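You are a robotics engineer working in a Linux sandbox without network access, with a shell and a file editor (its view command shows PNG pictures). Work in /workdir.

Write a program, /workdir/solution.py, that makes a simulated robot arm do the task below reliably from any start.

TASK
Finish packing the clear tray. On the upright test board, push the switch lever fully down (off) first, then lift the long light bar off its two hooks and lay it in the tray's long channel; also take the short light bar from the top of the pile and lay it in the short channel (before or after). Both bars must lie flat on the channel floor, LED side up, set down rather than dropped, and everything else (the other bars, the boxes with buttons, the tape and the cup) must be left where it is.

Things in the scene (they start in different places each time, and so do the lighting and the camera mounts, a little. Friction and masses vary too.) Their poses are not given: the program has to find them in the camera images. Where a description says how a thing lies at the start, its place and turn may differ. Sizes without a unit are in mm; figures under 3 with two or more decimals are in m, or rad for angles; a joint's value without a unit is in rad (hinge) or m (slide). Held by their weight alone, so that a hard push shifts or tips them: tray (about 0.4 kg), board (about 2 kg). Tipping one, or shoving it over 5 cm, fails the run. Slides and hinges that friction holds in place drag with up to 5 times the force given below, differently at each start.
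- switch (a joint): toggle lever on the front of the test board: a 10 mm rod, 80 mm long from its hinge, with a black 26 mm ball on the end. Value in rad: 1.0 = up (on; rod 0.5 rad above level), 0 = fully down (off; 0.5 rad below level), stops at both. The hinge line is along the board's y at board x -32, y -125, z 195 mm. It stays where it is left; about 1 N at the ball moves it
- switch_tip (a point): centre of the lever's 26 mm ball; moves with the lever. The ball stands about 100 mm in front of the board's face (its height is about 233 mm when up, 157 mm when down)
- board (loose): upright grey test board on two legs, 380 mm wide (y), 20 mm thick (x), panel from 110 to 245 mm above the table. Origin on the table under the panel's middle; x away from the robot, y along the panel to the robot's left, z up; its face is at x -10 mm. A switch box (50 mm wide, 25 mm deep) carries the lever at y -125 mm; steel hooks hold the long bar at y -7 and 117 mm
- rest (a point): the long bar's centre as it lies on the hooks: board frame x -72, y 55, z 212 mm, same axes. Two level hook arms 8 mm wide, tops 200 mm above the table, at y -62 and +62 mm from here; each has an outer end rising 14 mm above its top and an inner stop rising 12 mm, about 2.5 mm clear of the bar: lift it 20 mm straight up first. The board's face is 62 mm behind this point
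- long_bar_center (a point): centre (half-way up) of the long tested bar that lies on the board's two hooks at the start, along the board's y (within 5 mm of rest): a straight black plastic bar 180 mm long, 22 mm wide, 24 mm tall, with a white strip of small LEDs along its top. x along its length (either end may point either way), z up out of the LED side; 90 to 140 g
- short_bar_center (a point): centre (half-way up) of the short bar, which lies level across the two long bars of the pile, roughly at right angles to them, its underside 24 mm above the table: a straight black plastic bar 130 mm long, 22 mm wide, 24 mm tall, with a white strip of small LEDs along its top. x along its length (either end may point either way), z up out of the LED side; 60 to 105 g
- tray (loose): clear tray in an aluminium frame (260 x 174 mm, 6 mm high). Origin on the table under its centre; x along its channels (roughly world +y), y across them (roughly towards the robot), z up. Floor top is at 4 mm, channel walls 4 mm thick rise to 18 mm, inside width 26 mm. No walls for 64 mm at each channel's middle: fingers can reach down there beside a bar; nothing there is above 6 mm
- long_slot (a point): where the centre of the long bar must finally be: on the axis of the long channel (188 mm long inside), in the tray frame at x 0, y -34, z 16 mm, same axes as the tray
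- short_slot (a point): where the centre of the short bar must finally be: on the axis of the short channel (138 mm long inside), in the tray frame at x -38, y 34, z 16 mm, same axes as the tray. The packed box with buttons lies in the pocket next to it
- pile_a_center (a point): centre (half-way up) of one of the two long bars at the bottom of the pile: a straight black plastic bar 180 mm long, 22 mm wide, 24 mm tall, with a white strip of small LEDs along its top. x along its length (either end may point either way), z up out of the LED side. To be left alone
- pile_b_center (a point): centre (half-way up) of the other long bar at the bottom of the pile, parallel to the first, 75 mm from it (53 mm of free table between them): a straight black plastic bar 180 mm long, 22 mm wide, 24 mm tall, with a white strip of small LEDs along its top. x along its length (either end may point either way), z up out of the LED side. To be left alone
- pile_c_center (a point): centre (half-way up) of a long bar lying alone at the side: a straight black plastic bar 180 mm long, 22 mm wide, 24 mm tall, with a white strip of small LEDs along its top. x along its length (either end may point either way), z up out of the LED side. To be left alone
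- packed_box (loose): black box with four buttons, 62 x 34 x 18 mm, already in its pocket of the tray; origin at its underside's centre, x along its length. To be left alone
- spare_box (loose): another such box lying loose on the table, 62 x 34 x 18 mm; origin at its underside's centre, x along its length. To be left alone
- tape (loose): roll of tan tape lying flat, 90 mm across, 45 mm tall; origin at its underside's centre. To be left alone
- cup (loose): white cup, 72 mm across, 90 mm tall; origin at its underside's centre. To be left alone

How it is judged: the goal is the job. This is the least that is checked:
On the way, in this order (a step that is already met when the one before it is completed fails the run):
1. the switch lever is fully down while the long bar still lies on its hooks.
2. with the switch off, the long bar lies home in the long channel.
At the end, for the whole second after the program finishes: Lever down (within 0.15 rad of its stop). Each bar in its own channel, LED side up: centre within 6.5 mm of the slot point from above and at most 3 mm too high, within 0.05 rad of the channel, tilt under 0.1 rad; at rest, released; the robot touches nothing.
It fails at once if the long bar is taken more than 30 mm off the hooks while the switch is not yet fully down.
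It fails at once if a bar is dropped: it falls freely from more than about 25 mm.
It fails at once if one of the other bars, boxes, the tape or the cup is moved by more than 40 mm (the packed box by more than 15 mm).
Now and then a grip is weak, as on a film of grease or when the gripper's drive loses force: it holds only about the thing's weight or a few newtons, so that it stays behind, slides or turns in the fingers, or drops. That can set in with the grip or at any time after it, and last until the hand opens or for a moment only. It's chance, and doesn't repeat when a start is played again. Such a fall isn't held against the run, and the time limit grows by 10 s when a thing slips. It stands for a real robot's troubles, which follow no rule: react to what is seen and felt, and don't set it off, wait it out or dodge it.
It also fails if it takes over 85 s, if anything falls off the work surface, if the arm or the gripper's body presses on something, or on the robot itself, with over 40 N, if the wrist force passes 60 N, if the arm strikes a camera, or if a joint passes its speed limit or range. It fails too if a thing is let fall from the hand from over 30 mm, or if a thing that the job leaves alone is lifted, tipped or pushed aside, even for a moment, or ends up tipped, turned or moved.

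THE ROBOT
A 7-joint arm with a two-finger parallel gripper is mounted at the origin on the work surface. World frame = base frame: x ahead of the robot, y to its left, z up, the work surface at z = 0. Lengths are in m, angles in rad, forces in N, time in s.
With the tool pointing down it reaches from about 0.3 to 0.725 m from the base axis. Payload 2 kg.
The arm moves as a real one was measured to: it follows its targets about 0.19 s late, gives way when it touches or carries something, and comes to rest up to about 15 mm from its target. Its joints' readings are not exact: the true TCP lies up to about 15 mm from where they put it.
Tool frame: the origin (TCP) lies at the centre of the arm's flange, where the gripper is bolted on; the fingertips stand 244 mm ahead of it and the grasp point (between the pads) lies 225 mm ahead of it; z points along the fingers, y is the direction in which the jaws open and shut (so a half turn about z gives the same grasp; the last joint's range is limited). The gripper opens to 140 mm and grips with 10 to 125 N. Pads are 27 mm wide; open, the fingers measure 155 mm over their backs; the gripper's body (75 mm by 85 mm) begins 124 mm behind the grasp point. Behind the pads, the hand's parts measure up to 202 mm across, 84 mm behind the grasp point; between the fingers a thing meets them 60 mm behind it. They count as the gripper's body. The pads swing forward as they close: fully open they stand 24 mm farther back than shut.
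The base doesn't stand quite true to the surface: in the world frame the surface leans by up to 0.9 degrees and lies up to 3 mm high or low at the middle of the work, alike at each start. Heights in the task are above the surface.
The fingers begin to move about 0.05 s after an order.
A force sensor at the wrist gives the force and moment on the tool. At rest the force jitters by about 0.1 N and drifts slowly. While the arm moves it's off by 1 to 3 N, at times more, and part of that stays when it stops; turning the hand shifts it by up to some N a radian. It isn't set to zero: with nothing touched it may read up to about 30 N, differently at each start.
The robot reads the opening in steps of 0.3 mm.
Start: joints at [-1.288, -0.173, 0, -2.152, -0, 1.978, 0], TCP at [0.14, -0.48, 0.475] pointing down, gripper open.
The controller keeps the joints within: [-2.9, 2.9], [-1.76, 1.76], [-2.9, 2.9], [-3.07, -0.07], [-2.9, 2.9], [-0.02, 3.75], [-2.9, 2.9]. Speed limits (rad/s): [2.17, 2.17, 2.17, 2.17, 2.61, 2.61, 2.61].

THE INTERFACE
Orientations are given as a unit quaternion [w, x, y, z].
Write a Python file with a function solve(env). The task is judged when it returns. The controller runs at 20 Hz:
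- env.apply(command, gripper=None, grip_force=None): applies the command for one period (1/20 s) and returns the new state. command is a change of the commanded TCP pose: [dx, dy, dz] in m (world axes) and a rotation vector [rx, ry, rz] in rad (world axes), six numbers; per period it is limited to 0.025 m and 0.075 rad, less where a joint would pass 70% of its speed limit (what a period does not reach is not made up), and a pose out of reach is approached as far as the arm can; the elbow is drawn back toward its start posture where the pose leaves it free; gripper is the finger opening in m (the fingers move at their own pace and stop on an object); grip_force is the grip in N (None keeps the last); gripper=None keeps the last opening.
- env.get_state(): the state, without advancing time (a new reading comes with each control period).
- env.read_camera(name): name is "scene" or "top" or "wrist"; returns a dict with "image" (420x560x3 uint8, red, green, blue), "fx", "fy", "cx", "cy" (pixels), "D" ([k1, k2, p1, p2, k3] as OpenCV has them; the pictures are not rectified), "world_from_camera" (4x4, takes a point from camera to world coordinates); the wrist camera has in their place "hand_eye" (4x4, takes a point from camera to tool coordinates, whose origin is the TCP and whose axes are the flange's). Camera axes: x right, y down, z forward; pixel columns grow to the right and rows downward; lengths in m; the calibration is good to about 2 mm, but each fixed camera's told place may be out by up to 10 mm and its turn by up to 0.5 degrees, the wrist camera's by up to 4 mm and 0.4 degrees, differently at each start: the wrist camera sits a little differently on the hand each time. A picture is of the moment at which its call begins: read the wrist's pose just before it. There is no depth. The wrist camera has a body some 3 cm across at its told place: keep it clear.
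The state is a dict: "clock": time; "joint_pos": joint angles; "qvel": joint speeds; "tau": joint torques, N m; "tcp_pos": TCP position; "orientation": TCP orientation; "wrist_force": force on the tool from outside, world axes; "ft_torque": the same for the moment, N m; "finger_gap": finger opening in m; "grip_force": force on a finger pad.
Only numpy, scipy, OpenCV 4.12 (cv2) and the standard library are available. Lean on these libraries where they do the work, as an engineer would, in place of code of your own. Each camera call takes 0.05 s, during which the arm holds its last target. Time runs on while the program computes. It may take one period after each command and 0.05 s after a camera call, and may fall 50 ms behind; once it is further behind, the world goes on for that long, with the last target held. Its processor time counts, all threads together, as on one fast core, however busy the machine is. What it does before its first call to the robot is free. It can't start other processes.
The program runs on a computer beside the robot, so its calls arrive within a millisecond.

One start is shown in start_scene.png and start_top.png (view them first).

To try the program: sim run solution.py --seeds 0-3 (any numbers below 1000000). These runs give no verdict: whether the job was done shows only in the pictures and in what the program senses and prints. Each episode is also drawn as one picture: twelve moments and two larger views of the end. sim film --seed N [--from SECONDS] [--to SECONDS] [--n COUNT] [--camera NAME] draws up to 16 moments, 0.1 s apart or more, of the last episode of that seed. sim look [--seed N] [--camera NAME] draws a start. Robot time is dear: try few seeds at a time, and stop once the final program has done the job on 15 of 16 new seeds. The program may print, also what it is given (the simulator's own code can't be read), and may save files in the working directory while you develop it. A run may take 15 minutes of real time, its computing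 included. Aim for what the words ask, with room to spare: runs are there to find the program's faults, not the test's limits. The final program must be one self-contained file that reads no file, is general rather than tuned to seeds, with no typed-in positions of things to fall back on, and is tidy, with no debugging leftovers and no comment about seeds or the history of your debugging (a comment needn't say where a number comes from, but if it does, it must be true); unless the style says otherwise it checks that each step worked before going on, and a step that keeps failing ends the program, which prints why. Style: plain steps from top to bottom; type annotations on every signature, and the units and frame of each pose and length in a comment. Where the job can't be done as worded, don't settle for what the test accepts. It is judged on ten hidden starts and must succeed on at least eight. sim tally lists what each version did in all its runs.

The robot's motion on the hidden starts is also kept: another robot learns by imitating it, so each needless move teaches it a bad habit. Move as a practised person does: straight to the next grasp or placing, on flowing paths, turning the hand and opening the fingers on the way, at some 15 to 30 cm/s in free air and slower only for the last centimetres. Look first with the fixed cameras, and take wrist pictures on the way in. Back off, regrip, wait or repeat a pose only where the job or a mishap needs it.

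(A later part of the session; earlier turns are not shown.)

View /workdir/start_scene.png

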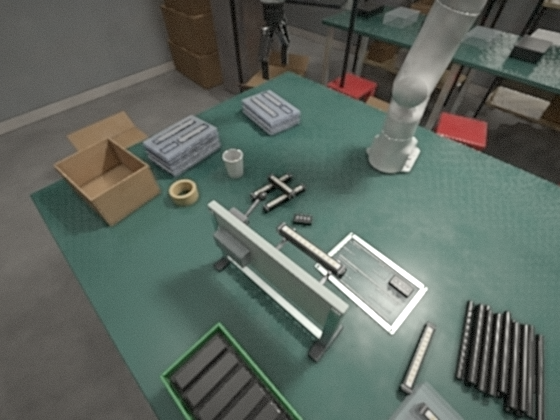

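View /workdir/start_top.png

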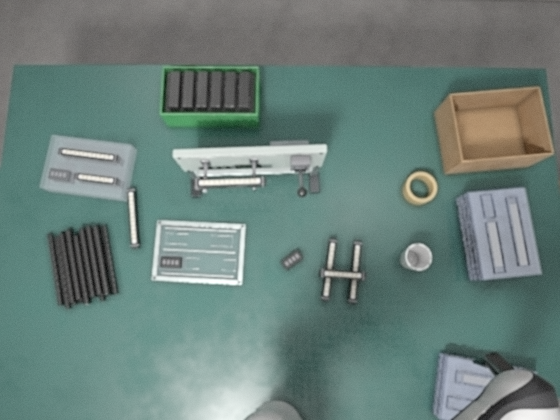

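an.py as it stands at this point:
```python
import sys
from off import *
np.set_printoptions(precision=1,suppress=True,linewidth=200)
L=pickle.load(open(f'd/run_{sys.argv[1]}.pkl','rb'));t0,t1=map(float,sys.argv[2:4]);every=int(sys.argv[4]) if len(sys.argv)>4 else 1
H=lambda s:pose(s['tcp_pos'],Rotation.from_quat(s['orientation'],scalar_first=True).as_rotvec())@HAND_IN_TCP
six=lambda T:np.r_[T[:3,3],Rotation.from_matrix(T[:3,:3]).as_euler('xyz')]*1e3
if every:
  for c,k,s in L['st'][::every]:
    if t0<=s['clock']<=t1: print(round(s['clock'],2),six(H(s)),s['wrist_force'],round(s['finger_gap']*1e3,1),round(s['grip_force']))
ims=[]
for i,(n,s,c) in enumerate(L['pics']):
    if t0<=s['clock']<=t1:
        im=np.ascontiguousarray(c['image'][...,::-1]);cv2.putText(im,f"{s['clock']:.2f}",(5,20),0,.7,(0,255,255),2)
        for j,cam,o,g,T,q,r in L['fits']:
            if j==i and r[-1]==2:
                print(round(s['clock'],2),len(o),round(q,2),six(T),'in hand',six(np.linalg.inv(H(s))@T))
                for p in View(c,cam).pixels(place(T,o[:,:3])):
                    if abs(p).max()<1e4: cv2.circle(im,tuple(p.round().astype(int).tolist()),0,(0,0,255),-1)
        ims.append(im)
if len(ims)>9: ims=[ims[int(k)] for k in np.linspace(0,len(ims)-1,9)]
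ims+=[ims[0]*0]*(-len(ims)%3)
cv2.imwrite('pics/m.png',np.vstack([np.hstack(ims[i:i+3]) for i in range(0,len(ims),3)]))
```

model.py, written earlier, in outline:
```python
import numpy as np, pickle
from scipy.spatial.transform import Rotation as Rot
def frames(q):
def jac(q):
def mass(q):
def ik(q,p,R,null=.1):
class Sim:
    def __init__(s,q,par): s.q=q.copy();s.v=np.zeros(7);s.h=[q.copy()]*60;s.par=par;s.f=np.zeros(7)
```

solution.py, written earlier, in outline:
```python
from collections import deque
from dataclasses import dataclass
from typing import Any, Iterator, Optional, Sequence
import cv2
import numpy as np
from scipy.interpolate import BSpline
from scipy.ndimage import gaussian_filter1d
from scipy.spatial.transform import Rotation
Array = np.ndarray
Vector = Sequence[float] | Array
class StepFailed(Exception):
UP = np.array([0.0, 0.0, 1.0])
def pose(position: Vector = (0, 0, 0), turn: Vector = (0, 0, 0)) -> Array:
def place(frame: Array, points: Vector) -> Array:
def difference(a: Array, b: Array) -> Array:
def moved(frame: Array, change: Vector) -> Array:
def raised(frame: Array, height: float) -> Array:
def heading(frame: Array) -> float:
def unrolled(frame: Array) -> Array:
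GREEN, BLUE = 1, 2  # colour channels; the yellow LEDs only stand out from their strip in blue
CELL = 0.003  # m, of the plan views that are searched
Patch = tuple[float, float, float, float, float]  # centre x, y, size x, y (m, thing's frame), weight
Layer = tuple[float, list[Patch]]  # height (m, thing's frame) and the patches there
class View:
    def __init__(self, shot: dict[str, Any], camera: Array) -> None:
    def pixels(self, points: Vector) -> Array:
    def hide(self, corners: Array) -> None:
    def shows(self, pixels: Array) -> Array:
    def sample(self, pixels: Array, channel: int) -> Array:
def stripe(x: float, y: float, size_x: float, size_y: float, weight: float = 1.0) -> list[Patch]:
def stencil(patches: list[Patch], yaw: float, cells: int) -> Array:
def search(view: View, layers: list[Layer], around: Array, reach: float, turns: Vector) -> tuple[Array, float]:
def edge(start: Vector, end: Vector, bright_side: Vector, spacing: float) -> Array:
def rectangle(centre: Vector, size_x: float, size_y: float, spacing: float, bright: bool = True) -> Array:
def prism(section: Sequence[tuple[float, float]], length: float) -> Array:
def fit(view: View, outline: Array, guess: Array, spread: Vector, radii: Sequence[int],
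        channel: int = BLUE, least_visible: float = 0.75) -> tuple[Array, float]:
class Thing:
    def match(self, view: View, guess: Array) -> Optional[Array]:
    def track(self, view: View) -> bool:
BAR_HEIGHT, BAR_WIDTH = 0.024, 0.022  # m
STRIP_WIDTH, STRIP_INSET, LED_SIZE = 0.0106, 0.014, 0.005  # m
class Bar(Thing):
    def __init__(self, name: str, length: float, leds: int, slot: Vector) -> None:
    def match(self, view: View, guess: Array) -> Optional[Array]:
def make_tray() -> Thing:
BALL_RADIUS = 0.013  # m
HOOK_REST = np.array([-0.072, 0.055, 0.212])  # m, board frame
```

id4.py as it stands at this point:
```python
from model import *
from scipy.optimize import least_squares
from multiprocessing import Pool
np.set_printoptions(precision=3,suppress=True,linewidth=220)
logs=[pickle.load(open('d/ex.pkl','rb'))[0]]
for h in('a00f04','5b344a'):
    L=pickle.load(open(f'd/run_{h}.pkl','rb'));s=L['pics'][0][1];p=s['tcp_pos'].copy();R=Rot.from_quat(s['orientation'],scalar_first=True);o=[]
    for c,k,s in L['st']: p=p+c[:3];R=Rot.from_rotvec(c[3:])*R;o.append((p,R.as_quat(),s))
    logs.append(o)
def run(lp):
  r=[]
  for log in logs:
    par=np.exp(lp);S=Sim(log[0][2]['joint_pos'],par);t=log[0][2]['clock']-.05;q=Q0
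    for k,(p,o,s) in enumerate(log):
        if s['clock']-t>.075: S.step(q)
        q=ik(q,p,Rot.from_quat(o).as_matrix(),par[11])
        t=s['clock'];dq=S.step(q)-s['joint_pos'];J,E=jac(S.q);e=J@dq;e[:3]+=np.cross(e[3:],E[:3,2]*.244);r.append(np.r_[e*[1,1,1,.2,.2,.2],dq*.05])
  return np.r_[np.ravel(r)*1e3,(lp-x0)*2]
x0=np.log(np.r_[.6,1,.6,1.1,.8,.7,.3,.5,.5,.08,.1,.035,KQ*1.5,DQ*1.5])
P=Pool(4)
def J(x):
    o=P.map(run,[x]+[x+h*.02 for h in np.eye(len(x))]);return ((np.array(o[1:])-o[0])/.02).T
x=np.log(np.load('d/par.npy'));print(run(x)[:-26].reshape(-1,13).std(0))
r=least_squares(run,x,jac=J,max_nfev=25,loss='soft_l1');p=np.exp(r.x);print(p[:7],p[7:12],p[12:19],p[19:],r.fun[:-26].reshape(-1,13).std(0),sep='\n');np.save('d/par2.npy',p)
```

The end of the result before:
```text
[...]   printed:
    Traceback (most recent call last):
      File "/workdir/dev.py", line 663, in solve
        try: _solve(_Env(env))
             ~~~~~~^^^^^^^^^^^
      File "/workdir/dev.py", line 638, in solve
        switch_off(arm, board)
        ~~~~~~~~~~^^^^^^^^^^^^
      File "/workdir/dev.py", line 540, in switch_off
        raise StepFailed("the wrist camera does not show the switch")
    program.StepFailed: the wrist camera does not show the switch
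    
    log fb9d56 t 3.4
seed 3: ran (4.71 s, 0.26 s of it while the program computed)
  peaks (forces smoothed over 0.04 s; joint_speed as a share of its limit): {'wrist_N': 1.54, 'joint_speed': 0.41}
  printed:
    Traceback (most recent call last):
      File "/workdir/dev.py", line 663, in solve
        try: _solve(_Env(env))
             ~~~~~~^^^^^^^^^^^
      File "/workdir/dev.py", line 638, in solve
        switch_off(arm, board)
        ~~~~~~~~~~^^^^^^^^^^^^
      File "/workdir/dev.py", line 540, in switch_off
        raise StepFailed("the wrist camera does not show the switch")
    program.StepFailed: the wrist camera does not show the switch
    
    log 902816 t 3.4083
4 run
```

```bash
cd /workdir; python3 an.py a00f04 18.6 21 | cut -c1-170;python3 an.py a00f04 10.9 14.9 3| cut -c1-150; python3 an.py fb9d56 2 4 0; cp pics/m.png pics/z.png; python3 an.py 902816 2 4 0; python3 -c "
import cv2,numpy as np
cv2.imwrite('pics/m.png',np.vstack([cv2.imread('pics/z.png'),cv2.imread('pics/m.png')]))"; sim film --seed 0 --from 18.8 --to 20.3 --n 8 --camera wrist
```

View /workdir/pics/m.png

```text
18.6 [  473.4  -179.5    35.4    -0.2    -0.2 -1939.7] [  8.2  13.6 -23.5] 58.1 0
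18.65 [  473.5  -179.6    33.7     0.     -0.1 -1939.7] [  8.6  13.6 -24.3] 58.1 0
18.7 [  473.5  -179.6    31.9     0.1    -0.  -1939.6] [  9.2  12.9 -23.8] 58.1 0
18.75 [  473.5  -179.5    30.1    -0.      0.  -1939.5] [  8.8  12.8 -23.5] 48.0 0
18.8 [  473.4  -179.5    28.5    -0.6    -0.1 -1939.3] [  8.8  13.9 -23.8] 35.7 0
18.85 [  473.2  -179.4    27.2    -1.4    -0.3 -1939.2] [  8.1  13.7 -23.5] 23.1 2
18.9 [  474.3  -179.7    27.6     1.4     0.3 -1939.3] [ 10.5  12.9 -23.2] 19.9 49
18.95 [  474.3  -179.6    27.4     1.4     0.5 -1939.4] [  9.3  13.3 -24. ] 19.9 49
19.0 [  474.3  -179.6    27.3     1.4     0.9 -1939.6] [  8.3  12.7 -19.2] 19.9 49
19.1 [  474.3  -179.6    27.2     1.3     1.5 -1939.9] [  8.5  13.  -18.9] 19.9 49
19.15 [  474.3  -179.6    27.2     1.3     1.8 -1940.1] [  8.7  12.8 -19.5] 19.9 49
19.2 [  474.3  -179.6    27.3     1.4     2.  -1940.2] [  8.8  12.6 -20.8] 19.9 49
19.25 [  474.3  -179.6    27.3     1.5     2.2 -1940.3] [  8.9  12.5 -22.8] 19.9 49
19.3 [  474.5  -179.6    27.6     2.      2.6 -1940.4] [  8.6  12.8 -25.1] 19.9 49
19.4 [  476.3  -179.5    30.5     7.      3.9 -1939.8] [  8.7  12.4 -26.3] 20.5 37
19.45 [  477.5  -179.4    33.5    10.2     5.  -1939.3] [  8.5  13.6 -25.1] 21.5 10
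19.5 [  477.9  -178.7    37.6     9.8     6.6 -1938.7] [  9.1  13.2 -25.3] 21.5 7
19.55 [  477.8  -177.6    43.3     6.8     8.7 -1937.9] [  8.6  12.8 -26.3] 21.5 6
19.6 [  477.8  -176.2    50.4     3.7    10.6 -1935.5] [  9.7  13.2 -25.7] 21.5 0
19.7 [  479.4  -171.8    65.8     6.2    12.4 -1923.1] [  9.2  12.1 -23.5] 0.0 0
19.75 [  480.4  -168.7    72.2     9.6    12.8 -1915.9] [  7.9  12.4 -22.2] 0.0 0
19.8 [  481.2  -165.3    76.9    12.9    12.  -1909. ] [  8.5  13.3 -22.4] 0.0 0
19.85 [  481.3  -161.6    79.5    14.1    11.  -1904.2] [  8.4  12.7 -23.3] 0.0 0
19.9 [  480.5  -158.     80.5    13.      9.5 -1900.9] [  7.7  13.  -22.5] 0.0 0
19.95 [  479.3  -154.9    80.     10.6     8.  -1898. ] [  8.5  12.8 -22.7] 0.0 0
20.0 [  477.9  -152.5    78.9     7.5     6.4 -1895.1] [  9.1  14.  -23.7] 0.0 0
20.05 [  476.6  -150.9    77.6     4.5     5.  -1892.5] [  8.4  13.6 -24.5] 0.0 0
20.1 [  475.6  -150.4    76.8     2.6     4.  -1891.7] [  8.8  13.7 -24. ] 0.0 0
20.15 [  475.3  -150.7    76.6     2.2     3.3 -1892.3] [  8.9  13.2 -23.5] 0.0 0
20.2 [  475.1  -151.2    76.7     2.3     2.7 -1893.8] [  8.9  13.2 -23.3] 0.0 0
20.25 [  474.9  -151.9    76.7     2.3     2.2 -1895.6] [  8.8  13.2 -23.7] 0.0 0
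20.3 [  474.7  -152.6    76.7     2.3     1.7 -1897.1] [  8.7  13.3 -23.4] 0.0 0
20.35 [  474.5  -153.1    76.7     2.3     1.2 -1898.2] [  8.7  13.  -23.7] 0.0 0
20.4 [  474.4  -153.4    76.7     2.3     0.8 -1898.8] [  8.7  12.9 -23.5] 0.0 0
20.45 [  474.4  -153.6    76.7     2.3     0.6 -1899. ] [  8.9  13.  -23.6] 0.0 0
20.5 [  474.3  -153.6    76.7     2.2     0.4 -1898.9] [  9.1  12.9 -23.8] 0.0 0
20.55 [  474.2  -153.5    76.8     1.8     0.4 -1898.6] [  9.   12.9 -23.9] 0.0 0
20.6 [  474.   -153.4    76.9     1.3     0.3 -1898.4] [  9.4  13.  -23.7] 0.0 0
20.65 [  473.8  -153.2    77.1     0.8     0.3 -1898.2] [  9.3  13.1 -23.8] 0.0 0
20.7 [  473.6  -153.2    77.3     0.4     0.3 -1898.2] [  9.3  13.2 -24.1] 0.0 0
19.0 132 0.98 [  474.3  -178.9    34.4     1.3     0.3 -1937.6] in hand [-0.7 -0.2  7.1 -0.  -0.6  2. ]
19.0 132 0.98 [  474.3  -178.9    34.5     1.4     0.9 -1937.5] in hand [-0.7 -0.2  7.2 -0.   0.   2.1]
19.3 132 0.99 [  474.4  -179.1    34.      2.      0.4 -1938.5] in hand [-0.5 -0.3  6.4  0.  -2.2  1.9]
19.3 132 0.99 [  474.4  -179.     34.1     2.      2.6 -1938.7] in hand [-0.6 -0.3  6.5  0.   0.   1.7]
19.6 132 0.97 [  476.8  -177.4    34.3     3.7     8.1 -1934.3] in hand [  1.6  -0.5 -16.1   0.   -2.5   1.2]
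19.6 132 0.97 [  476.9  -177.3    34.4     3.7    10.6 -1934.5] in hand [  1.6  -0.5 -16.    0.    0.    1. ]
10.9 [  503.7   151.     92.3    -2.9     6.7 -1404.7] [  8.6  12.7 -25.8] 19.6 50
11.1 [  505.4   151.2    61.4    -4.6    11.1 -1405.4] [  7.7  12.6 -26.5] 19.6 50
11.25 [  504.8   152.7    51.     -6.      9.7 -1398.6] [  7.4  14.3 -24.9] 19.6 50
11.45 [  505.3   153.5    44.3     0.4     5.8 -1389.8] [  7.3  13.8 -25.4] 19.6 50
11.6 [  504.8   152.8    40.1    -0.7     4.4 -1388.6] [  7.1  14.  -24.5] 19.6 50
11.8 [  505.3   152.7    34.2    -1.1     1.9 -1388.4] [  7.7  14.  -24.7] 19.6 50
12.0 [  505.5   153.5    31.1    -0.6     0.7 -1391.8] [  7.9  13.8 -25.1] 19.6 50
12.15 [  505.8   153.4    30.3    -0.3     0.2 -1392.7] [  8.   13.9 -24.9] 19.6 50
12.35 [  506.3   152.9    29.3     0.4    -0.3 -1394. ] [  7.7  14.3 -24.8] 19.6 50
12.5 [  506.2   152.9    28.5    -0.1    -0.6 -1393.7] [  7.7  14.3 -24.6] 19.6 50
12.7 [  506.3   152.9    28.      0.1    -1.  -1393.5] [  7.7  14.2 -24.8] 19.6 50
12.9 [  506.5   152.7    28.      0.4    -1.4 -1393.9] [  7.7  14.3 -24.6] 19.6 50
13.05 [  506.5   152.6    27.9     0.5    -1.7 -1393.9] [  7.7  14.  -24.6] 19.6 50
13.25 [  506.5   152.5    27.6     0.4    -2.  -1393.9] [  7.7  14.1 -24.6] 19.6 50
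13.4 [  506.6   152.3    27.5     0.4    -2.2 -1394.1] [  7.5  14.  -24.6] 19.6 50
13.6 [  506.7   152.1    27.5     0.5    -2.5 -1394.3] [  7.3  14.  -24.6] 19.6 50
13.8 [  506.7   152.1    27.5     0.6    -2.7 -1394.3] [  7.2  13.9 -24.5] 19.6 50
13.95 [  507.    152.1    27.5     0.9    -2.7 -1394.3] [  6.9  14.2 -24.4] 19.6 50
14.15 [  507.6   152.1    27.5     1.2    -2.8 -1394.5] [  7.3  14.6 -24.4] 19.6 50
14.3 [  507.7   152.2    25.9     0.9    -2.8 -1394.6] [  7.4  14.4 -24.2] 19.6 50
14.5 [  507.9   152.4    19.9     0.2    -2.2 -1394.7] [  7.7  14.4 -24.2] 19.6 50
14.7 [  508.3   152.7    12.7    -0.3    -1.6 -1394.7] [  7.6  14.1 -25.3] 19.6 50
14.85 [  508.3   152.9     9.1    -1.     -1.4 -1394.6] [  4.1  12.3 -17.6] 19.6 51
11.0 198 0.98 [  503.4   153.8    81.6    -6.6    21.9 -1404.1] in hand [-3.9 -0.2  6.3 -0.  13.1  1.5]
11.0 198 0.92 [  503.5   153.6    81.4    -6.6     8.8 -1402.9] in hand [-3.7 -0.2  6.1  0.   0.   2.7]
11.0 356 0.99 [ 474.4  149.8   -1.   -12.8   16.8 1748.3] in hand [   -4.    -29.    -76.5   -19.3    25.6 -3129.4]
11.3 198 0.97 [  504.2   157.2    55.2    -4.1    42.7 -1395.8] in hand [-4.2 -0.2  6.  -0.  34.2 -0.3]
11.3 198 0.93 [  504.3   156.7    55.3    -4.      8.5 -1392.6] in hand [-3.7 -0.2  6.2  0.   0.   2.7]
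11.3 356 0.94 [ 474.   150.3   -1.   -14.5   16.3 1749.4] in hand [   -2.2   -30.9   -50.2   -18.5    24.8 -3138.5]
11.6 198 0.99 [  503.9   156.6    46.6    -0.7    15.5 -1386.9] in hand [-3.9 -0.2  6.5 -0.  11.   1.8]
11.6 198 0.94 [  503.9   156.4    46.4    -0.7     4.5 -1385.9] in hand [-3.7 -0.2  6.3  0.   0.   2.7]
11.6 356 0.95 [ 473.9  150.5   -1.   -15.3   14.8 1750. ] in hand [  -3.2  -30.8  -41.2  -16.    19.2 3138.6]
11.9 198 0.99 [  504.4   157.1    38.7    -1.2    18.3 -1389.1] in hand [-4.  -0.2  6.4 -0.  16.9  1. ]
11.9 198 0.94 [  504.4   156.8    38.4    -1.2     1.4 -1387.6] in hand [-3.7 -0.2  6.1  0.   0.   2.5]
11.9 356 0.93 [ 473.8  150.6   -1.   -14.2   14.4 1749.5] in hand [  -3.1  -31.4  -33.4  -15.4   15.8 3139.6]
12.2 198 0.99 [  505.    157.1    36.4    -0.     14.3 -1391.5] in hand [-4.  -0.2  6.4 -0.  14.3  1.5]
12.2 198 0.94 [  505.1   156.8    36.     -0.      0.1 -1390.3] in hand [-3.7 -0.2  6.   0.   0.   2.7]
12.2 356 0.94 [ 473.8  150.7   -0.9  -15.4   15.7 1750.3] in hand [   -3.2   -32.1   -31.    -15.5    15.8 -3139.9]
12.5 198 0.99 [  505.2   156.9    34.8    -0.1    24.3 -1393.2] in hand [-4.1 -0.2  6.3 -0.  24.9  0.5]
12.5 198 0.93 [  505.3   156.5    34.5    -0.1    -0.6 -1391.1] in hand [-3.7 -0.2  6.  -0.   0.   2.6]
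12.5 356 0.93 [ 473.8  150.7   -0.7  -15.4   16.8 1750.7] in hand [   -3.6   -32.3   -29.2   -15.4    16.2 -3138.7]
12.8 198 0.97 [  505.4   156.9    34.1     0.2    25.6 -1393.2] in hand [-4.1 -0.2  6.1 -0.  26.8  0.4]
12.8 198 0.94 [  505.5   156.4    34.      0.2    -1.2 -1391. ] in hand [-3.7 -0.2  6.  -0.   0.   2.6]
12.8 356 0.91 [ 473.8  150.8   -0.9  -14.6   15.1 1750.7] in hand [   -3.7   -32.4   -28.9   -14.4    13.8 -3138.8]
13.1 198 0.98 [  505.5   156.6    34.      0.4    22.9 -1393.3] in hand [-4.1 -0.2  6.2 -0.  24.7  0.5]
13.1 198 0.94 [  505.6   156.2    34.      0.4    -1.7 -1391.2] in hand [-3.7 -0.2  6.2 -0.   0.   2.6]
13.1 356 0.94 [ 473.7  150.7   -0.7  -15.8   16.8 1750.4] in hand [   -4.    -32.6   -28.5   -15.4    15.  -3138.9]
13.4 198 0.97 [  505.6   156.4    33.6     0.4    25.4 -1393.7] in hand [-4.1 -0.2  6.2 -0.  27.6  0.3]
13.4 198 0.94 [  505.7   155.9    33.4     0.4    -2.2 -1391.4] in hand [-3.7 -0.2  5.9 -0.   0.   2.7]
13.4 356 0.92 [ 473.7  150.8   -0.8  -15.6   16.  1750.3] in hand [   -4.3   -32.6   -28.3   -15.2    13.8 -3138.8]
13.7 198 0.97 [  505.7   156.1    33.6     0.5    22.8 -1393.8] in hand [-4.1 -0.2  6.2 -0.  25.4  0.5]
13.7 198 0.94 [  505.8   155.7    33.5     0.5    -2.5 -1391.8] in hand [-3.7 -0.2  6.1 -0.   0.   2.5]
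13.7 356 0.93 [ 473.7  150.8   -0.9  -17.2   14.8 1750.3] in hand [   -4.6   -32.7   -28.4   -16.7    12.2 -3138.5]
14.0 198 0.97 [  506.2   156.2    33.9     1.     22.2 -1393.7] in hand [-4.1 -0.2  6.3 -0.  25.   0.6]
14.0 198 0.94 [  506.3   155.7    33.6     1.     -2.7 -1391.8] in hand [-3.7 -0.2  6.1 -0.   0.   2.6]
14.0 356 0.93 [ 473.7  150.7   -0.8  -17.4   15.9 1750.1] in hand [   -4.6   -33.2   -28.3   -16.4    13.1 -3138.7]
14.3 198 0.99 [  506.7   156.2    32.1     0.9    19.2 -1393.8] in hand [-4.1 -0.2  6.2 -0.  22.   0.7]
14.3 198 0.94 [  506.8   155.7    31.7     0.9    -2.7 -1392. ] in hand [-3.6 -0.2  5.8 -0.   0.   2.6]
14.3 356 0.94 [ 473.7  150.8   -0.9  -15.    15.5 1750.5] in hand [   -4.7   -33.7   -26.8   -14.1    12.7 -3138.1]
14.6 198 0.99 [  507.2   156.5    22.6    -0.2    18.1 -1394. ] in hand [-4.  -0.2  6.3 -0.  20.   0.7]
14.6 198 0.94 [  507.2   156.1    22.3    -0.2    -1.9 -1392.1] in hand [-3.7 -0.2  6.  -0.   0.   2.6]
14.6 356 0.93 [ 473.4  151.    -0.8  -22.2   12.2 1749.9] in hand [   -4.6   -34.4   -17.1   -22.4    10.3 -3138.6]
2.05 59 0.51 [ 723.4  -15.3  -26.3   -0.     0.  -185.2] in hand [-263.   274.4 -326.     8.7   10.6 1479.3]
2.35 59 0.59 [ 708.5  -13.9   10.9    0.    -0.  -158. ] in hand [-214.9  189.4 -303.3  -11.5   10.9 1577.1]
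2.65 59 0.69 [ 714.5  -12.8    9.4   -0.    -0.  -174.3] in hand [-167.5  145.2 -312.7   -6.2    8.5 1582.6]
2.95 59 0.62 [ 716.4  -13.6    6.9    0.     0.  -174.6] in hand [-120.3  108.1 -314.5   -9.2    4.1 1582.4]
3.25 59 0.4 [ 715.8  -11.7    7.5   -0.    -0.  -174.2] in hand [-112.3  104.4 -289.   -13.5  -19.5 1584.8]
2.01 59 0.13 [708.8   3.5   1.   -0.    0.   27.8] in hand [-262.9  281.5 -301.2   -2.6   14.3 1520.5]
2.31 59 0.13 [742.6   4.4   3.   -0.    0.   27.9] in hand [-234.4  241.1 -310.5   -5.3   10.3 1560.2]
2.61 59 0.42 [756.8 -40.9 -27.4   0.    0.   21.1] in hand [-154.1  191.3 -348.9   -4.5    6.2 1566.5]
2.91 59 0.68 [737.4 -25.2   1.6  -0.   -0.   36.8] in hand [-136.4  117.8 -320.    -7.9    3.2 1582.2]
3.21 59 0.7 [736.6 -24.4   2.9   0.    0.   38.9] in hand [-131.6  107.3 -295.2  -13.3  -15.6 1588.4]
picture: /workdir/pics/part_0_0.png
```

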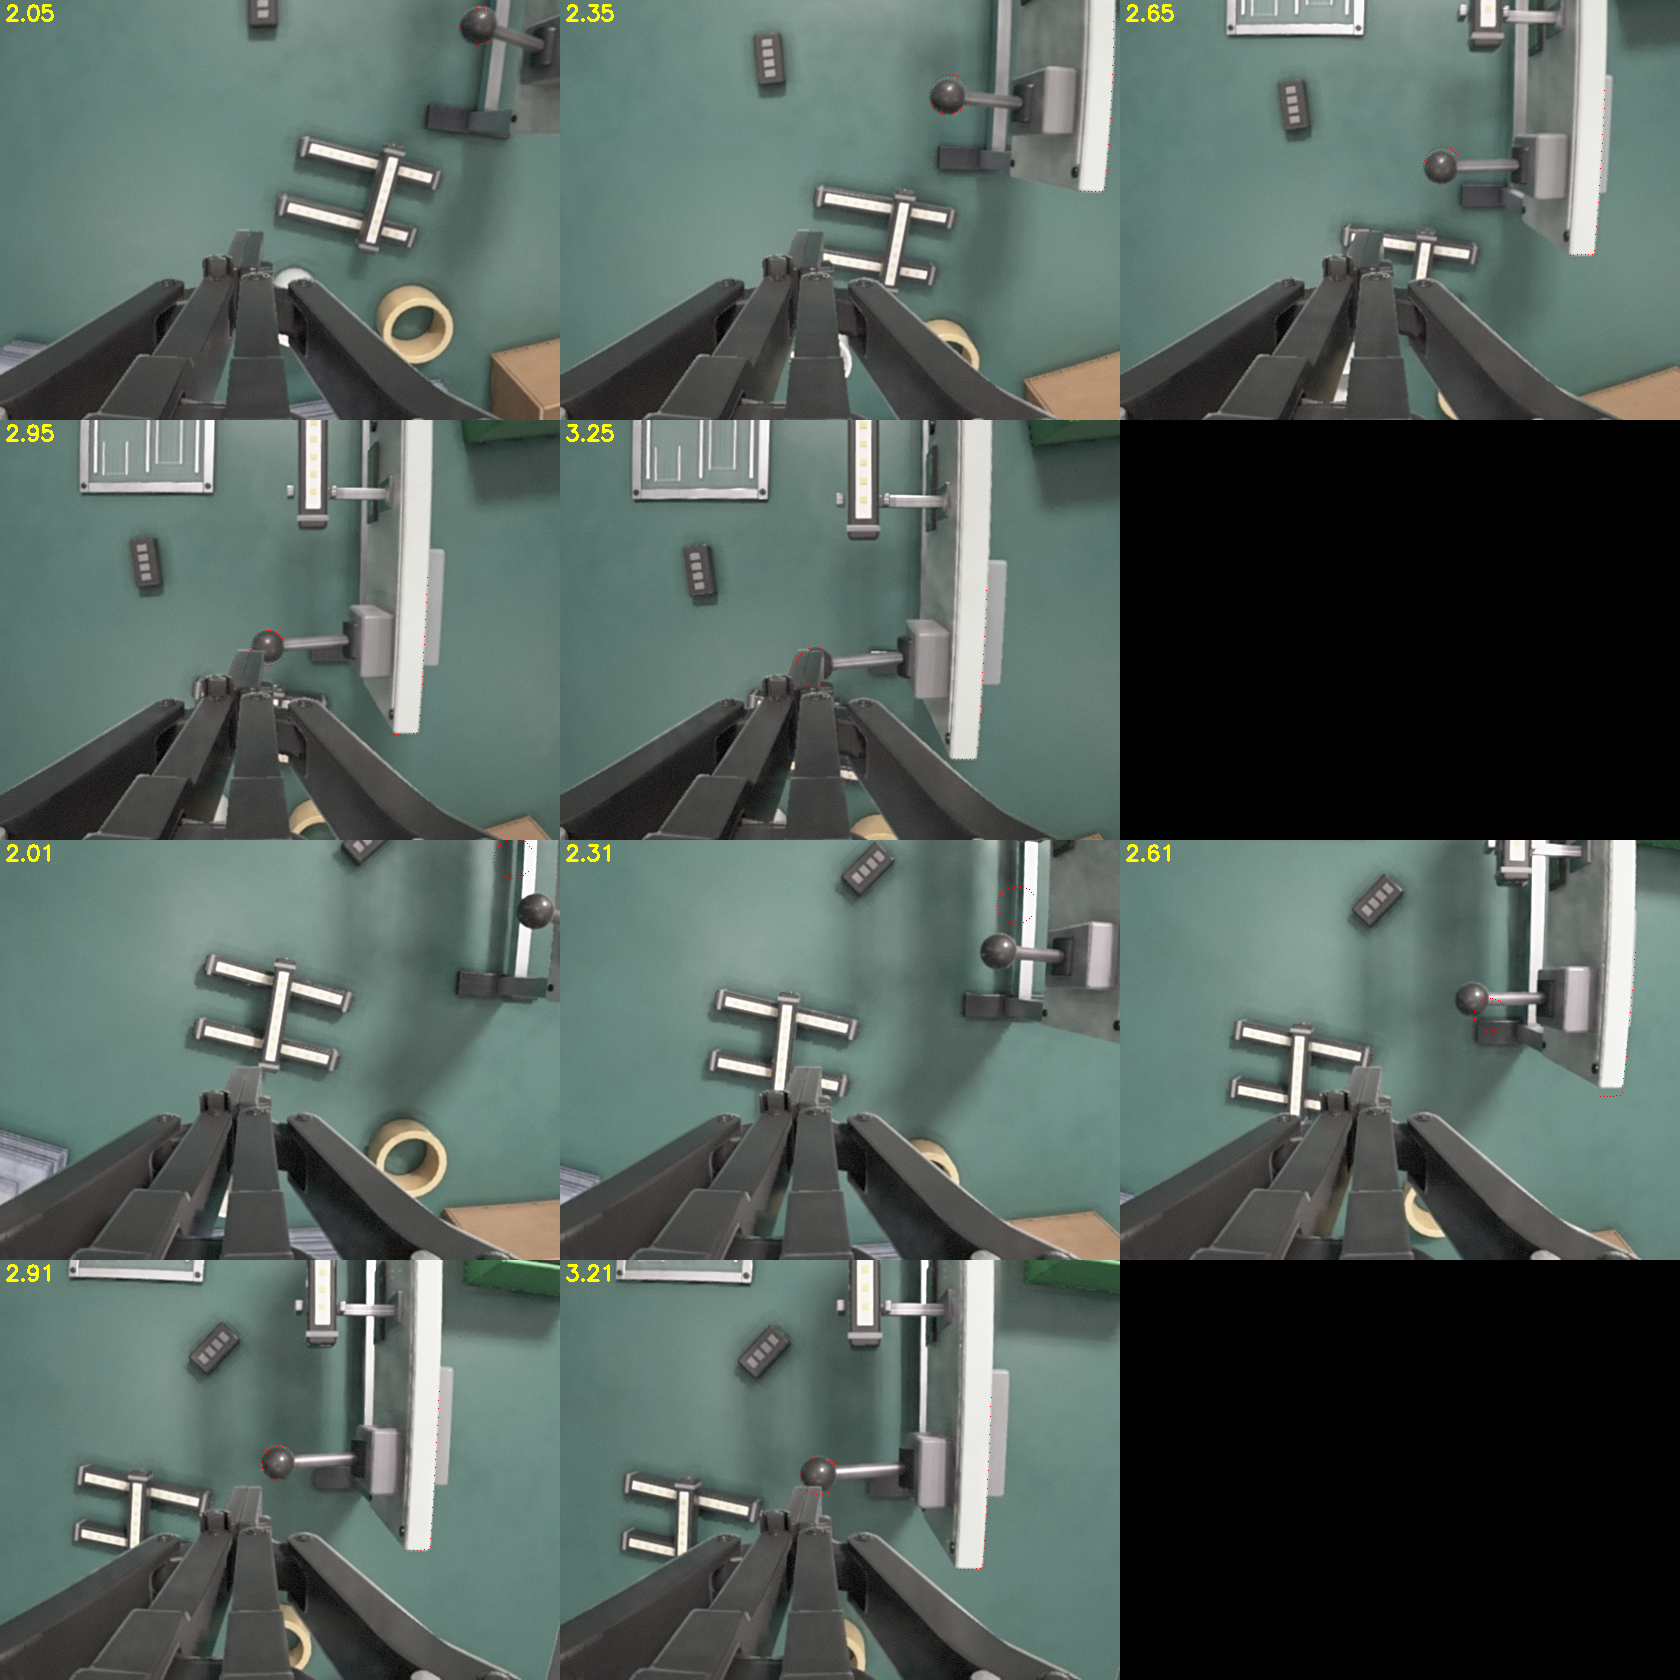

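```bash
cd /workdir; cat > lost.py <<'E'
from model import *
import sys
np.set_printoptions(precision=1,suppress=True,linewidth=220)
par=np.load('d/par2.npy')
L=pickle.load(open(f'd/run_{sys.argv[1]}.pkl','rb'));s=L['pics'][0][1];p=s['tcp_pos'].copy();R=Rot.from_quat(s['orientation'],scalar_first=True);q=Q0;S=Sim(Q0,par);t=L['st'][0][2]['clock']-.05
for k,(c,_,s) in enumerate(L['st']):
    p=p+c[:3];R=Rot.from_rotvec(c[3:])*R
    if s['clock']-t>.075: S.step(q)
    t=s['clock'];q2=ik(q,p,R.as_matrix(),par[11]);v=(q2-q)/.05/np.array([2.17]*4+[2.61]*3);q=q2;dq=S.step(q)-s['joint_pos'];e=jac(S.q)[0]@dq
    if k%12==0 or abs(v).max()>.6: print(round(t,2),e*1e3,(p-s['tcp_pos'])*1e3,np.round(abs(v).max(),2),abs(v).argmax(),c*1e3)
E
python3 lost.py a00f04
```

```text
0.4 [-0.2  0.  -1.2  2.7  0.7 -0.3] [1.1 0.9 0.2] 0.03 1 [ 1.1  0.9  0.2  0.  -0.  -0.1]
1.0 [-2.   1.6  2.2 -1.7 -0.4 -1.4] [32.2 48.3 13.1] 0.24 6 [10.4  9.4  2.3 -1.2  0.  -7. ]
1.6 [-2.   1.8  1.9 -1.4 -0.9  1.6] [38.3 35.4 15.6] 0.29 6 [11.4  9.2  3.1  0.6 -0.1 -8.8]
2.2 [-1.1  2.5  2.  -7.1 -0.1 -3.8] [50.2 28.5  9.3] 0.3 3 [11.5  9.8  2.3 -3.5  2.2 -4. ]
2.95 [  0.2   4.    1.2 -10.9   0.6  -5. ] [35.1 12.3 -1.5] 0.26 3 [ 6.   2.9 -0.5  2.6 -1.4  4.7]
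3.65 [-1.  -0.7  2.  -2.6  1.5 -1.5] [-10.8   1.3 -19.4] 0.18 3 [-1.3 -0.3 -4.8 -0.8 -2.9  0.7]
4.25 [-0.8 -1.1  0.7  2.1 -1.8 -6.2] [ -7.8   0.3 -18.4] 0.09 5 [ 0.5  0.  -4.5  0.9 -1.6  0.2]
4.85 [ 1.4 -0.3 -0.   3.1 -1.3 -5.3] [ 0.5  0.7 -7. ] 0.04 2 [ 0.   0.  -1.2  0.   0.   0. ]
5.45 [ 0.1 -0.8 -3.3  2.6  4.7 -5.5] [ -0.8   0.6 -11.2] 0.03 2 [ 0.   0.  -1.2  0.   0.   0. ]
6.05 [-2.  -0.9  3.   0.5 -5.2 -6. ] [-2.1  8.8 66.3] 0.22 3 [-0.4  4.1 11.7 -0.3 -2.6  0.5]
6.7 [-1.5  2.3  2.2 -1.4 -0.3  1.6] [12.8 43.5 -0.4] 0.18 0 [ 1.5 12.2 -1.  -2.6 -0.3 -1.3]
7.45 [-0.  -0.1  0.9  3.5  4.2  1.5] [ -5.8   4.9 -13.6] 0.14 3 [-2.5  2.  -4.4 -2.2  8.9  3.1]
8.15 [-1.9 -0.4  2.5  3.5  0.6  0.5] [-7.9  1.3 -0.4] 0.03 3 [-0.2 -0.1 -0.9  1.1 -0.5  0.7]
8.75 [-1.8 -0.8  2.6  3.8  0.2 -0.2] [-5.3  0.7  1.2] 0.02 2 [ 0.  0.  0.  0. -0.  0.]
9.45 [-3.  -1.3  6.   1.7 -5.4 -6. ] [-12.9   3.5  33.6] 0.17 1 [-5.5  1.4  4.4  1.1  0.4  2.2]
9.7 [-4.1 -1.1  4.7  0.7 -3.  -6.8] [-50.1   7.6   6.2] 0.64 3 [-16.6   2.9  -0.1  -0.7   2.4   7. ]
9.75 [-4.3 -1.1  4.2  0.6 -2.  -6.8] [-62.    8.4   3.8] 0.61 3 [-17.    2.9  -0.4  -1.1   3.    8.2]
9.9 [-5.  -0.8  3.5  0.8 -2.  -6.2] [-62.6   2.7   2.1] 0.67 3 [-16.7   1.4  -0.1   2.6 -17.5   6.3]
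10.2 [-3.1 -1.1  2.6  0.2  1.3 -7.4] [-37.   -3.3 -31. ] 0.28 3 [ -3.6   1.5 -12.8  -3.    7.7  10.1]
10.9 [ 3.  -0.3  4.   1.7 -1.3 -8.1] [  2.5   0.3 -29.6] 0.18 5 [-0.   0.7 -7.9 -1.  -4.   1.5]
11.6 [ 1.1  0.2  2.7  0.3 -2.1 -7.5] [-0.5  2.9 -6.8] 0.03 6 [ 0.   0.4 -0.7 -0.8 -0.7 -1.6]
12.35 [ 1.2  0.3  2.8 -0.2 -2.3 -4. ] [-0.3  2.7 -1.5] 0.01 1 [ 0.2  0.  -0.1  0.1  0.1  0. ]
13.05 [ 1.2  0.2  2.9 -0.  -2.3 -4.1] [ 2.   2.9 -0.4] 0.01 6 [ 0.2  0.  -0.   0.4  0.2  0.1]
13.8 [ 1.2  0.1  2.9 -0.  -2.1 -4.4] [4.2 3.3 0.3] 0.01 4 [0.2 0.  0.  0.8 0.3 0.1]
14.5 [ 0.6 -0.2  2.8 -0.1 -2.  -4.6] [ 3.6  2.9 -7.4] 0.04 5 [-0.  -0.  -1.9  0.6 -0.2  0.2]
15.2 [ 0.4 -0.3  0.3 -0.7  0.7 -4.6] [ 1.   1.8 -3.5] 0.02 5 [-0.6 -0.3 -1.3 -0.8  4.9 -1. ]
15.8 [-4.9 -1.8  3.4  0.2 -5.6 -4.6] [-11.1 -18.4  42.6] 0.16 1 [ -1.4  -8.2   4.9   0.5   0.4 -20.3]
16.4 [-2.2  3.4  3.8 -2.2 -2.8 22.5] [-17.1 -39.3   9.3] 0.14 0 [ -1.4 -12.5   0.2  -0.7  -0.5 -29.7]
17.1 [-1.9 -0.4  2.8  2.  -0.8 -7.4] [  1.8 -26.2  -5.4] 0.17 1 [  1.6 -10.7  -3.1  -2.   -0.3  -7.9]
17.8 [ 0.3  0.3  1.6  0.8 -0.3 -2. ] [ -3.6  -2.9 -13.7] 0.1 5 [-0.4 -0.4 -3.7  0.8 -3.5 -0.8]
18.5 [ 0.8  0.3  1.  -0.1  0.6 -0.8] [-1.5 -1.4 -9.5] 0.03 5 [-0.   0.  -1.2 -0.  -0.7  0.1]
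19.15 [ 0.6  0.8 -0.8  0.5  4.3  0.1] [-2.  -0.2  1.7] 0.06 5 [ 0.   0.1  3.1 -0.3  0.5  0.2]
19.85 [-3.3  1.6  3.1 -0.1 -2.1 -4.4] [-9.1 13.9 -0.1] 0.04 2 [-0.2  2.5 -0.6  0.   3.5  2.8]
20.45 [-0.5  1.7  4.2 -1.3 -3.8  0.1] [-4.   1.1  7. ] 0.01 0 [-0.1 -0.   0.2  0.2  0.6  0.3]
```

```bash
cd /workdir; sed -i "s/x=np.log(np.load('d\/par.npy'))/x=np.log(np.load('d\/par2.npy'))/; s/np.save('d\/par2.npy'/np.save('d\/par3.npy'/; s/r.append(np.r_\[e\*\[1,1,1,.2,.2,.2\],dq\*.05\])/r.append(np.r_[e*[1,1,.5,.2,.2,.2],dq*.05]*(1 if abs(s['qvel']).max()<.2 else .4))/" id4.py; OMP_NUM_THREADS=1 python3 id4.py
cat > tune3.py <<'E'
import sys,numpy as np, model, solution as S
from solution import *
np.set_printoptions(precision=2,suppress=True,linewidth=200)
class Env:
    def __init__(s,par,q):
        s.S=model.Sim(q,par);s.qc=q.copy();E=model.frames(q)[1];s.p=E[:3,3].copy();s.R=E[:3,:3].copy();s.t=0;s.c=None
    def get_state(s):
        if s.c is None:
            E=model.frames(s.S.q)[1];s.c=dict(tcp_pos=E[:3,3],orientation=Rotation.from_matrix(E[:3,:3]).as_quat(scalar_first=True),clock=s.t,finger_gap=0,wrist_force=np.zeros(3),grip_force=0)
        return s.c
    def apply(s,c,**k):
        s.p=s.p+c[:3];s.R=Rotation.from_rotvec(c[3:]).as_matrix()@s.R;s.qc=model.ik(s.qc,s.p,s.R,.038);s.cam()
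    def cam(s): s.S.step(s.qc);s.t+=.05;s.c=None
    def read_camera(s,n): return dict(image=np.zeros((420,560,3),np.uint8),hand_eye=np.eye(4),fx=400,fy=400,cx=280,cy=210,D=[0])
class A(Arm):
    def descend(self,gate,tolerance):
        P=self.P;patience=2.
        while True:
            change=(0.3*difference(self.goal,self.aim)).clip(-BENDING_LIMIT,BENDING_LIMIT);height=self.aim[2,3]-self.goal[2,3]
            pace=np.clip(P['cr']+3.7*(height-gate-P['z0']),P['cr'],CRUISE) if height>0 else CREEP/3
            if height>gate-.002 and patience>0 and (abs(self.offset()[[0,1,3]])>tolerance).any():
                pace=min(pace,max(0.,P['br']*(height-gate)));patience-=PERIOD*(pace<.01)
            change[2]=-pace*PERIOD;self.step(moved(self.aim,change));yield self.offset()[2]
def trial(a):
    P,seed=a;r=np.random.default_rng(seed);par=np.load(f"d/par{['2','3','3'][seed%3]}.npy");par[:7]*=r.uniform(.8,1.3,7)
    S.GAIN[:]=np.repeat([P['kp'],P['kpr']],3);S.INTEGRAL_GAIN[:]=np.repeat([P['ki'],P['kir']],3);S.INTEGRATED_ERROR_LIMIT[:]=np.repeat([P['cl'],P['clr']],3);S.DAMPING=P['kd'];S.LAG=P['lag']
    q=np.array([.05,.25,0,-1.7,0,1.95,1.6])
    for _ in range(2): q=model.ik(q,np.array([.63,-.05,.42]),(pose(turn=-1.57*UP)@TCP_IN_HAND)[:3,:3],0)
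    e=Env(par,q);arm=A(e);arm.P=P;out=[]
    for p,h,gate,tol in(((.66,.1,.207),.05,.008,(.004,.0015,.02)),((.51,.2,.011),.04,.018,(.002,.001,.008)),((.48,-.2,.031),.05,.008,(.004,.0015,.02)),((.43,.16,.011),.04,.018,(.002,.001,.008))):
        g=pose(np.array(p)+[*r.uniform(-.04,.04,2),0],UP*(-1.57+r.uniform(-.2,.2)));d=np.r_[r.normal(size=3)*[.003,.004,.002],0,0,r.normal()*.01];t0=e.t
        def look(hh,left):
            if arm.look_due(): arm.looked_at=arm.clock;e.cam();arm.goal=raised(moved(g,d*(left/.2)+np.r_[r.normal(size=3)*.0002,0,0,0]),hh)
        ready=raised(moved(g,d*2),P['rd'])
        for left in arm.travel(arch(arm.aim,ready,.06,max(.02,h+.04-P['rd'])),ready,slow=P['sl']):
            if left<.15: look(P['rd'],left+P['rd'])
            if left<.008: break
        arm.goal=raised(arm.goal,-P['rd']);E=None
        for hh in arm.descend(gate,tol):
            look(0,hh)
            if E is None and hh<gate-.004: arm.goal=g;E=arm.offset()*1e3
            if hh<.001: break
        F=arm.offset()*1e3;out.append(np.r_[E,F,e.t-t0,gate])
        for _ in range(4): arm.step(arm.aim,True)
    return out
P0=dict(kp=.55,kpr=.7,ki=2.5,kir=5.5,cl=.002,clr=.006,kd=.02,lag=.19,cr=.035,z0=.015,br=3.,rd=.04,sl=.07)
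def cost(o):
    p=o[o[:,-1]>.01];s=np.sqrt((p**2).mean(0));g=np.sqrt((o[o[:,-1]<.01]**2).mean(0))
    return (s[0]/1.5)**2+(s[1]/.5)**2+(s[3]/5)**2+(s[5]/1.)**2+(g[5]/1.2)**2+(s[8]+g[8])*1.5,np.r_[s[:9],g[[4,5,8]],abs(p[:,1]).max(),p[:,8].max()]
if __name__=='__main__':
    from multiprocessing import Pool
    pool=Pool(4);N=9;r=np.random.default_rng(0)
    def ev(Ps,s0=0,N=N):
        o=pool.map(trial,[(P,s0+s) for P in Ps for s in range(N)]);return [cost(np.concatenate(o[i*N:i*N+N])) for i in range(len(Ps))]
    print(ev([P0],500,30));K=list(P0);mu=np.log([P0[k] for k in K]);sg=np.array([.08 if k=='lag' else .4 for k in K])
    for it in range(12):
        X=mu+sg*r.normal(size=(24,len(K)));c=ev([dict(zip(K,np.exp(x))) for x in X],it*N);o=np.argsort([x[0] for x in c])[:6]
        mu=X[o].mean(0);sg=.7*sg+.3*X[o].std(0)*1.1;print(it,c[o[0]][0].round(1),c[o[0]][1],flush=True)
    P=dict(zip(K,np.exp(mu).round(4).tolist()));print(P,ev([P],500,30))
E
time OMP_NUM_THREADS=1 python3 tune3.py
```

```text
[1.06  0.957 0.77  0.341 0.392 0.521 0.193 0.199 0.177 0.198 0.084 0.124 0.138]
[0.821 0.525 0.184 0.759 1.343 0.851 0.584]
[0.63  1.259 0.074 0.084 0.038]
[25.058 23.597 43.016 17.743 61.387 32.198 20.283]
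[1.743 6.538 8.383 4.531 6.548 3.223 1.931]
[0.66  0.821 0.817 0.259 0.375 0.491 0.191 0.19  0.174 0.122 0.083 0.093 0.128]
[(np.float64(12.584256427360197), array([ 0.76,  0.45, 12.81,  1.8 ,  0.4 ,  0.29,  0.51,  0.81,  3.95,  0.44,  0.45,  3.49,  1.1 ,  6.2 ]))]
0 13.0 [ 0.52  0.39 13.01  2.44  0.39  0.31  0.69  1.69  4.08  0.46  0.61  3.73  0.76  4.35]
1 12.0 [ 0.98  0.49 12.69  1.92  0.6   0.57  0.85  1.33  3.37  0.75  0.78  3.11  1.22  3.8 ]
2 12.6 [ 0.72  0.64 12.8   2.33  0.52  0.52  0.92  1.59  3.58  0.67  0.41  3.18  1.21  4.7 ]
3 12.6 [ 0.46  0.46 12.32  2.08  0.35  0.33  0.95  1.28  3.93  0.56  0.69  3.46  0.93  4.7 ]
4 12.6 [ 0.57  0.34 12.82  2.13  0.32  0.43  0.71  0.82  4.16  0.26  0.26  3.53  0.74  5.05]
5 12.0 [ 0.75  0.42 13.18  2.74  0.44  0.25  0.81  2.15  3.67  0.58  0.42  3.34  0.81  4.95]
6 12.6 [ 0.57  0.52 13.13  1.6   0.34  0.3   0.67  0.68  3.79  0.66  0.68  3.44  1.05  4.  ]
7 12.2 [ 0.57  0.4  12.45  2.82  0.36  0.32  0.9   1.79  3.84  0.47  0.54  3.36  0.92  5.  ]
8 11.7 [ 0.67  0.38 12.86  1.5   0.37  0.4   1.12  1.22  3.71  0.48  0.48  3.27  0.8   4.2 ]
9 11.7 [ 0.81  0.38 13.22  1.24  0.23  0.29  0.76  1.14  3.71  0.53  0.5   3.31  0.88  4.05]
10 12.2 [ 0.63  0.4  12.52  1.37  0.24  0.29  0.84  0.91  3.97  0.31  0.35  3.43  0.78  5.35]
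11 12.1 [ 0.7   0.38 13.14  1.61  0.41  0.33  0.88  0.98  3.95  0.41  0.39  3.34  1.09  4.8 ]
{'kp': 0.4364, 'kpr': 0.7409, 'ki': 3.3522, 'kir': 5.7228, 'cl': 0.0014, 'clr': 0.0044, 'kd': 0.0164, 'lag': 0.1919, 'cr': 0.0389, 'z0': 0.0101, 'br': 2.8694, 'rd': 0.0483, 'sl': 0.078} [(np.float64(12.441092920086394), array([ 0.83,  0.42, 12.74,  1.9 ,  0.39,  0.3 ,  0.69,  1.01,  3.96,  0.42,  0.38,  3.43,  0.89,  5.95]))]

real	6m35.728s
user	24m54.510s
sys	0m6.464s
```

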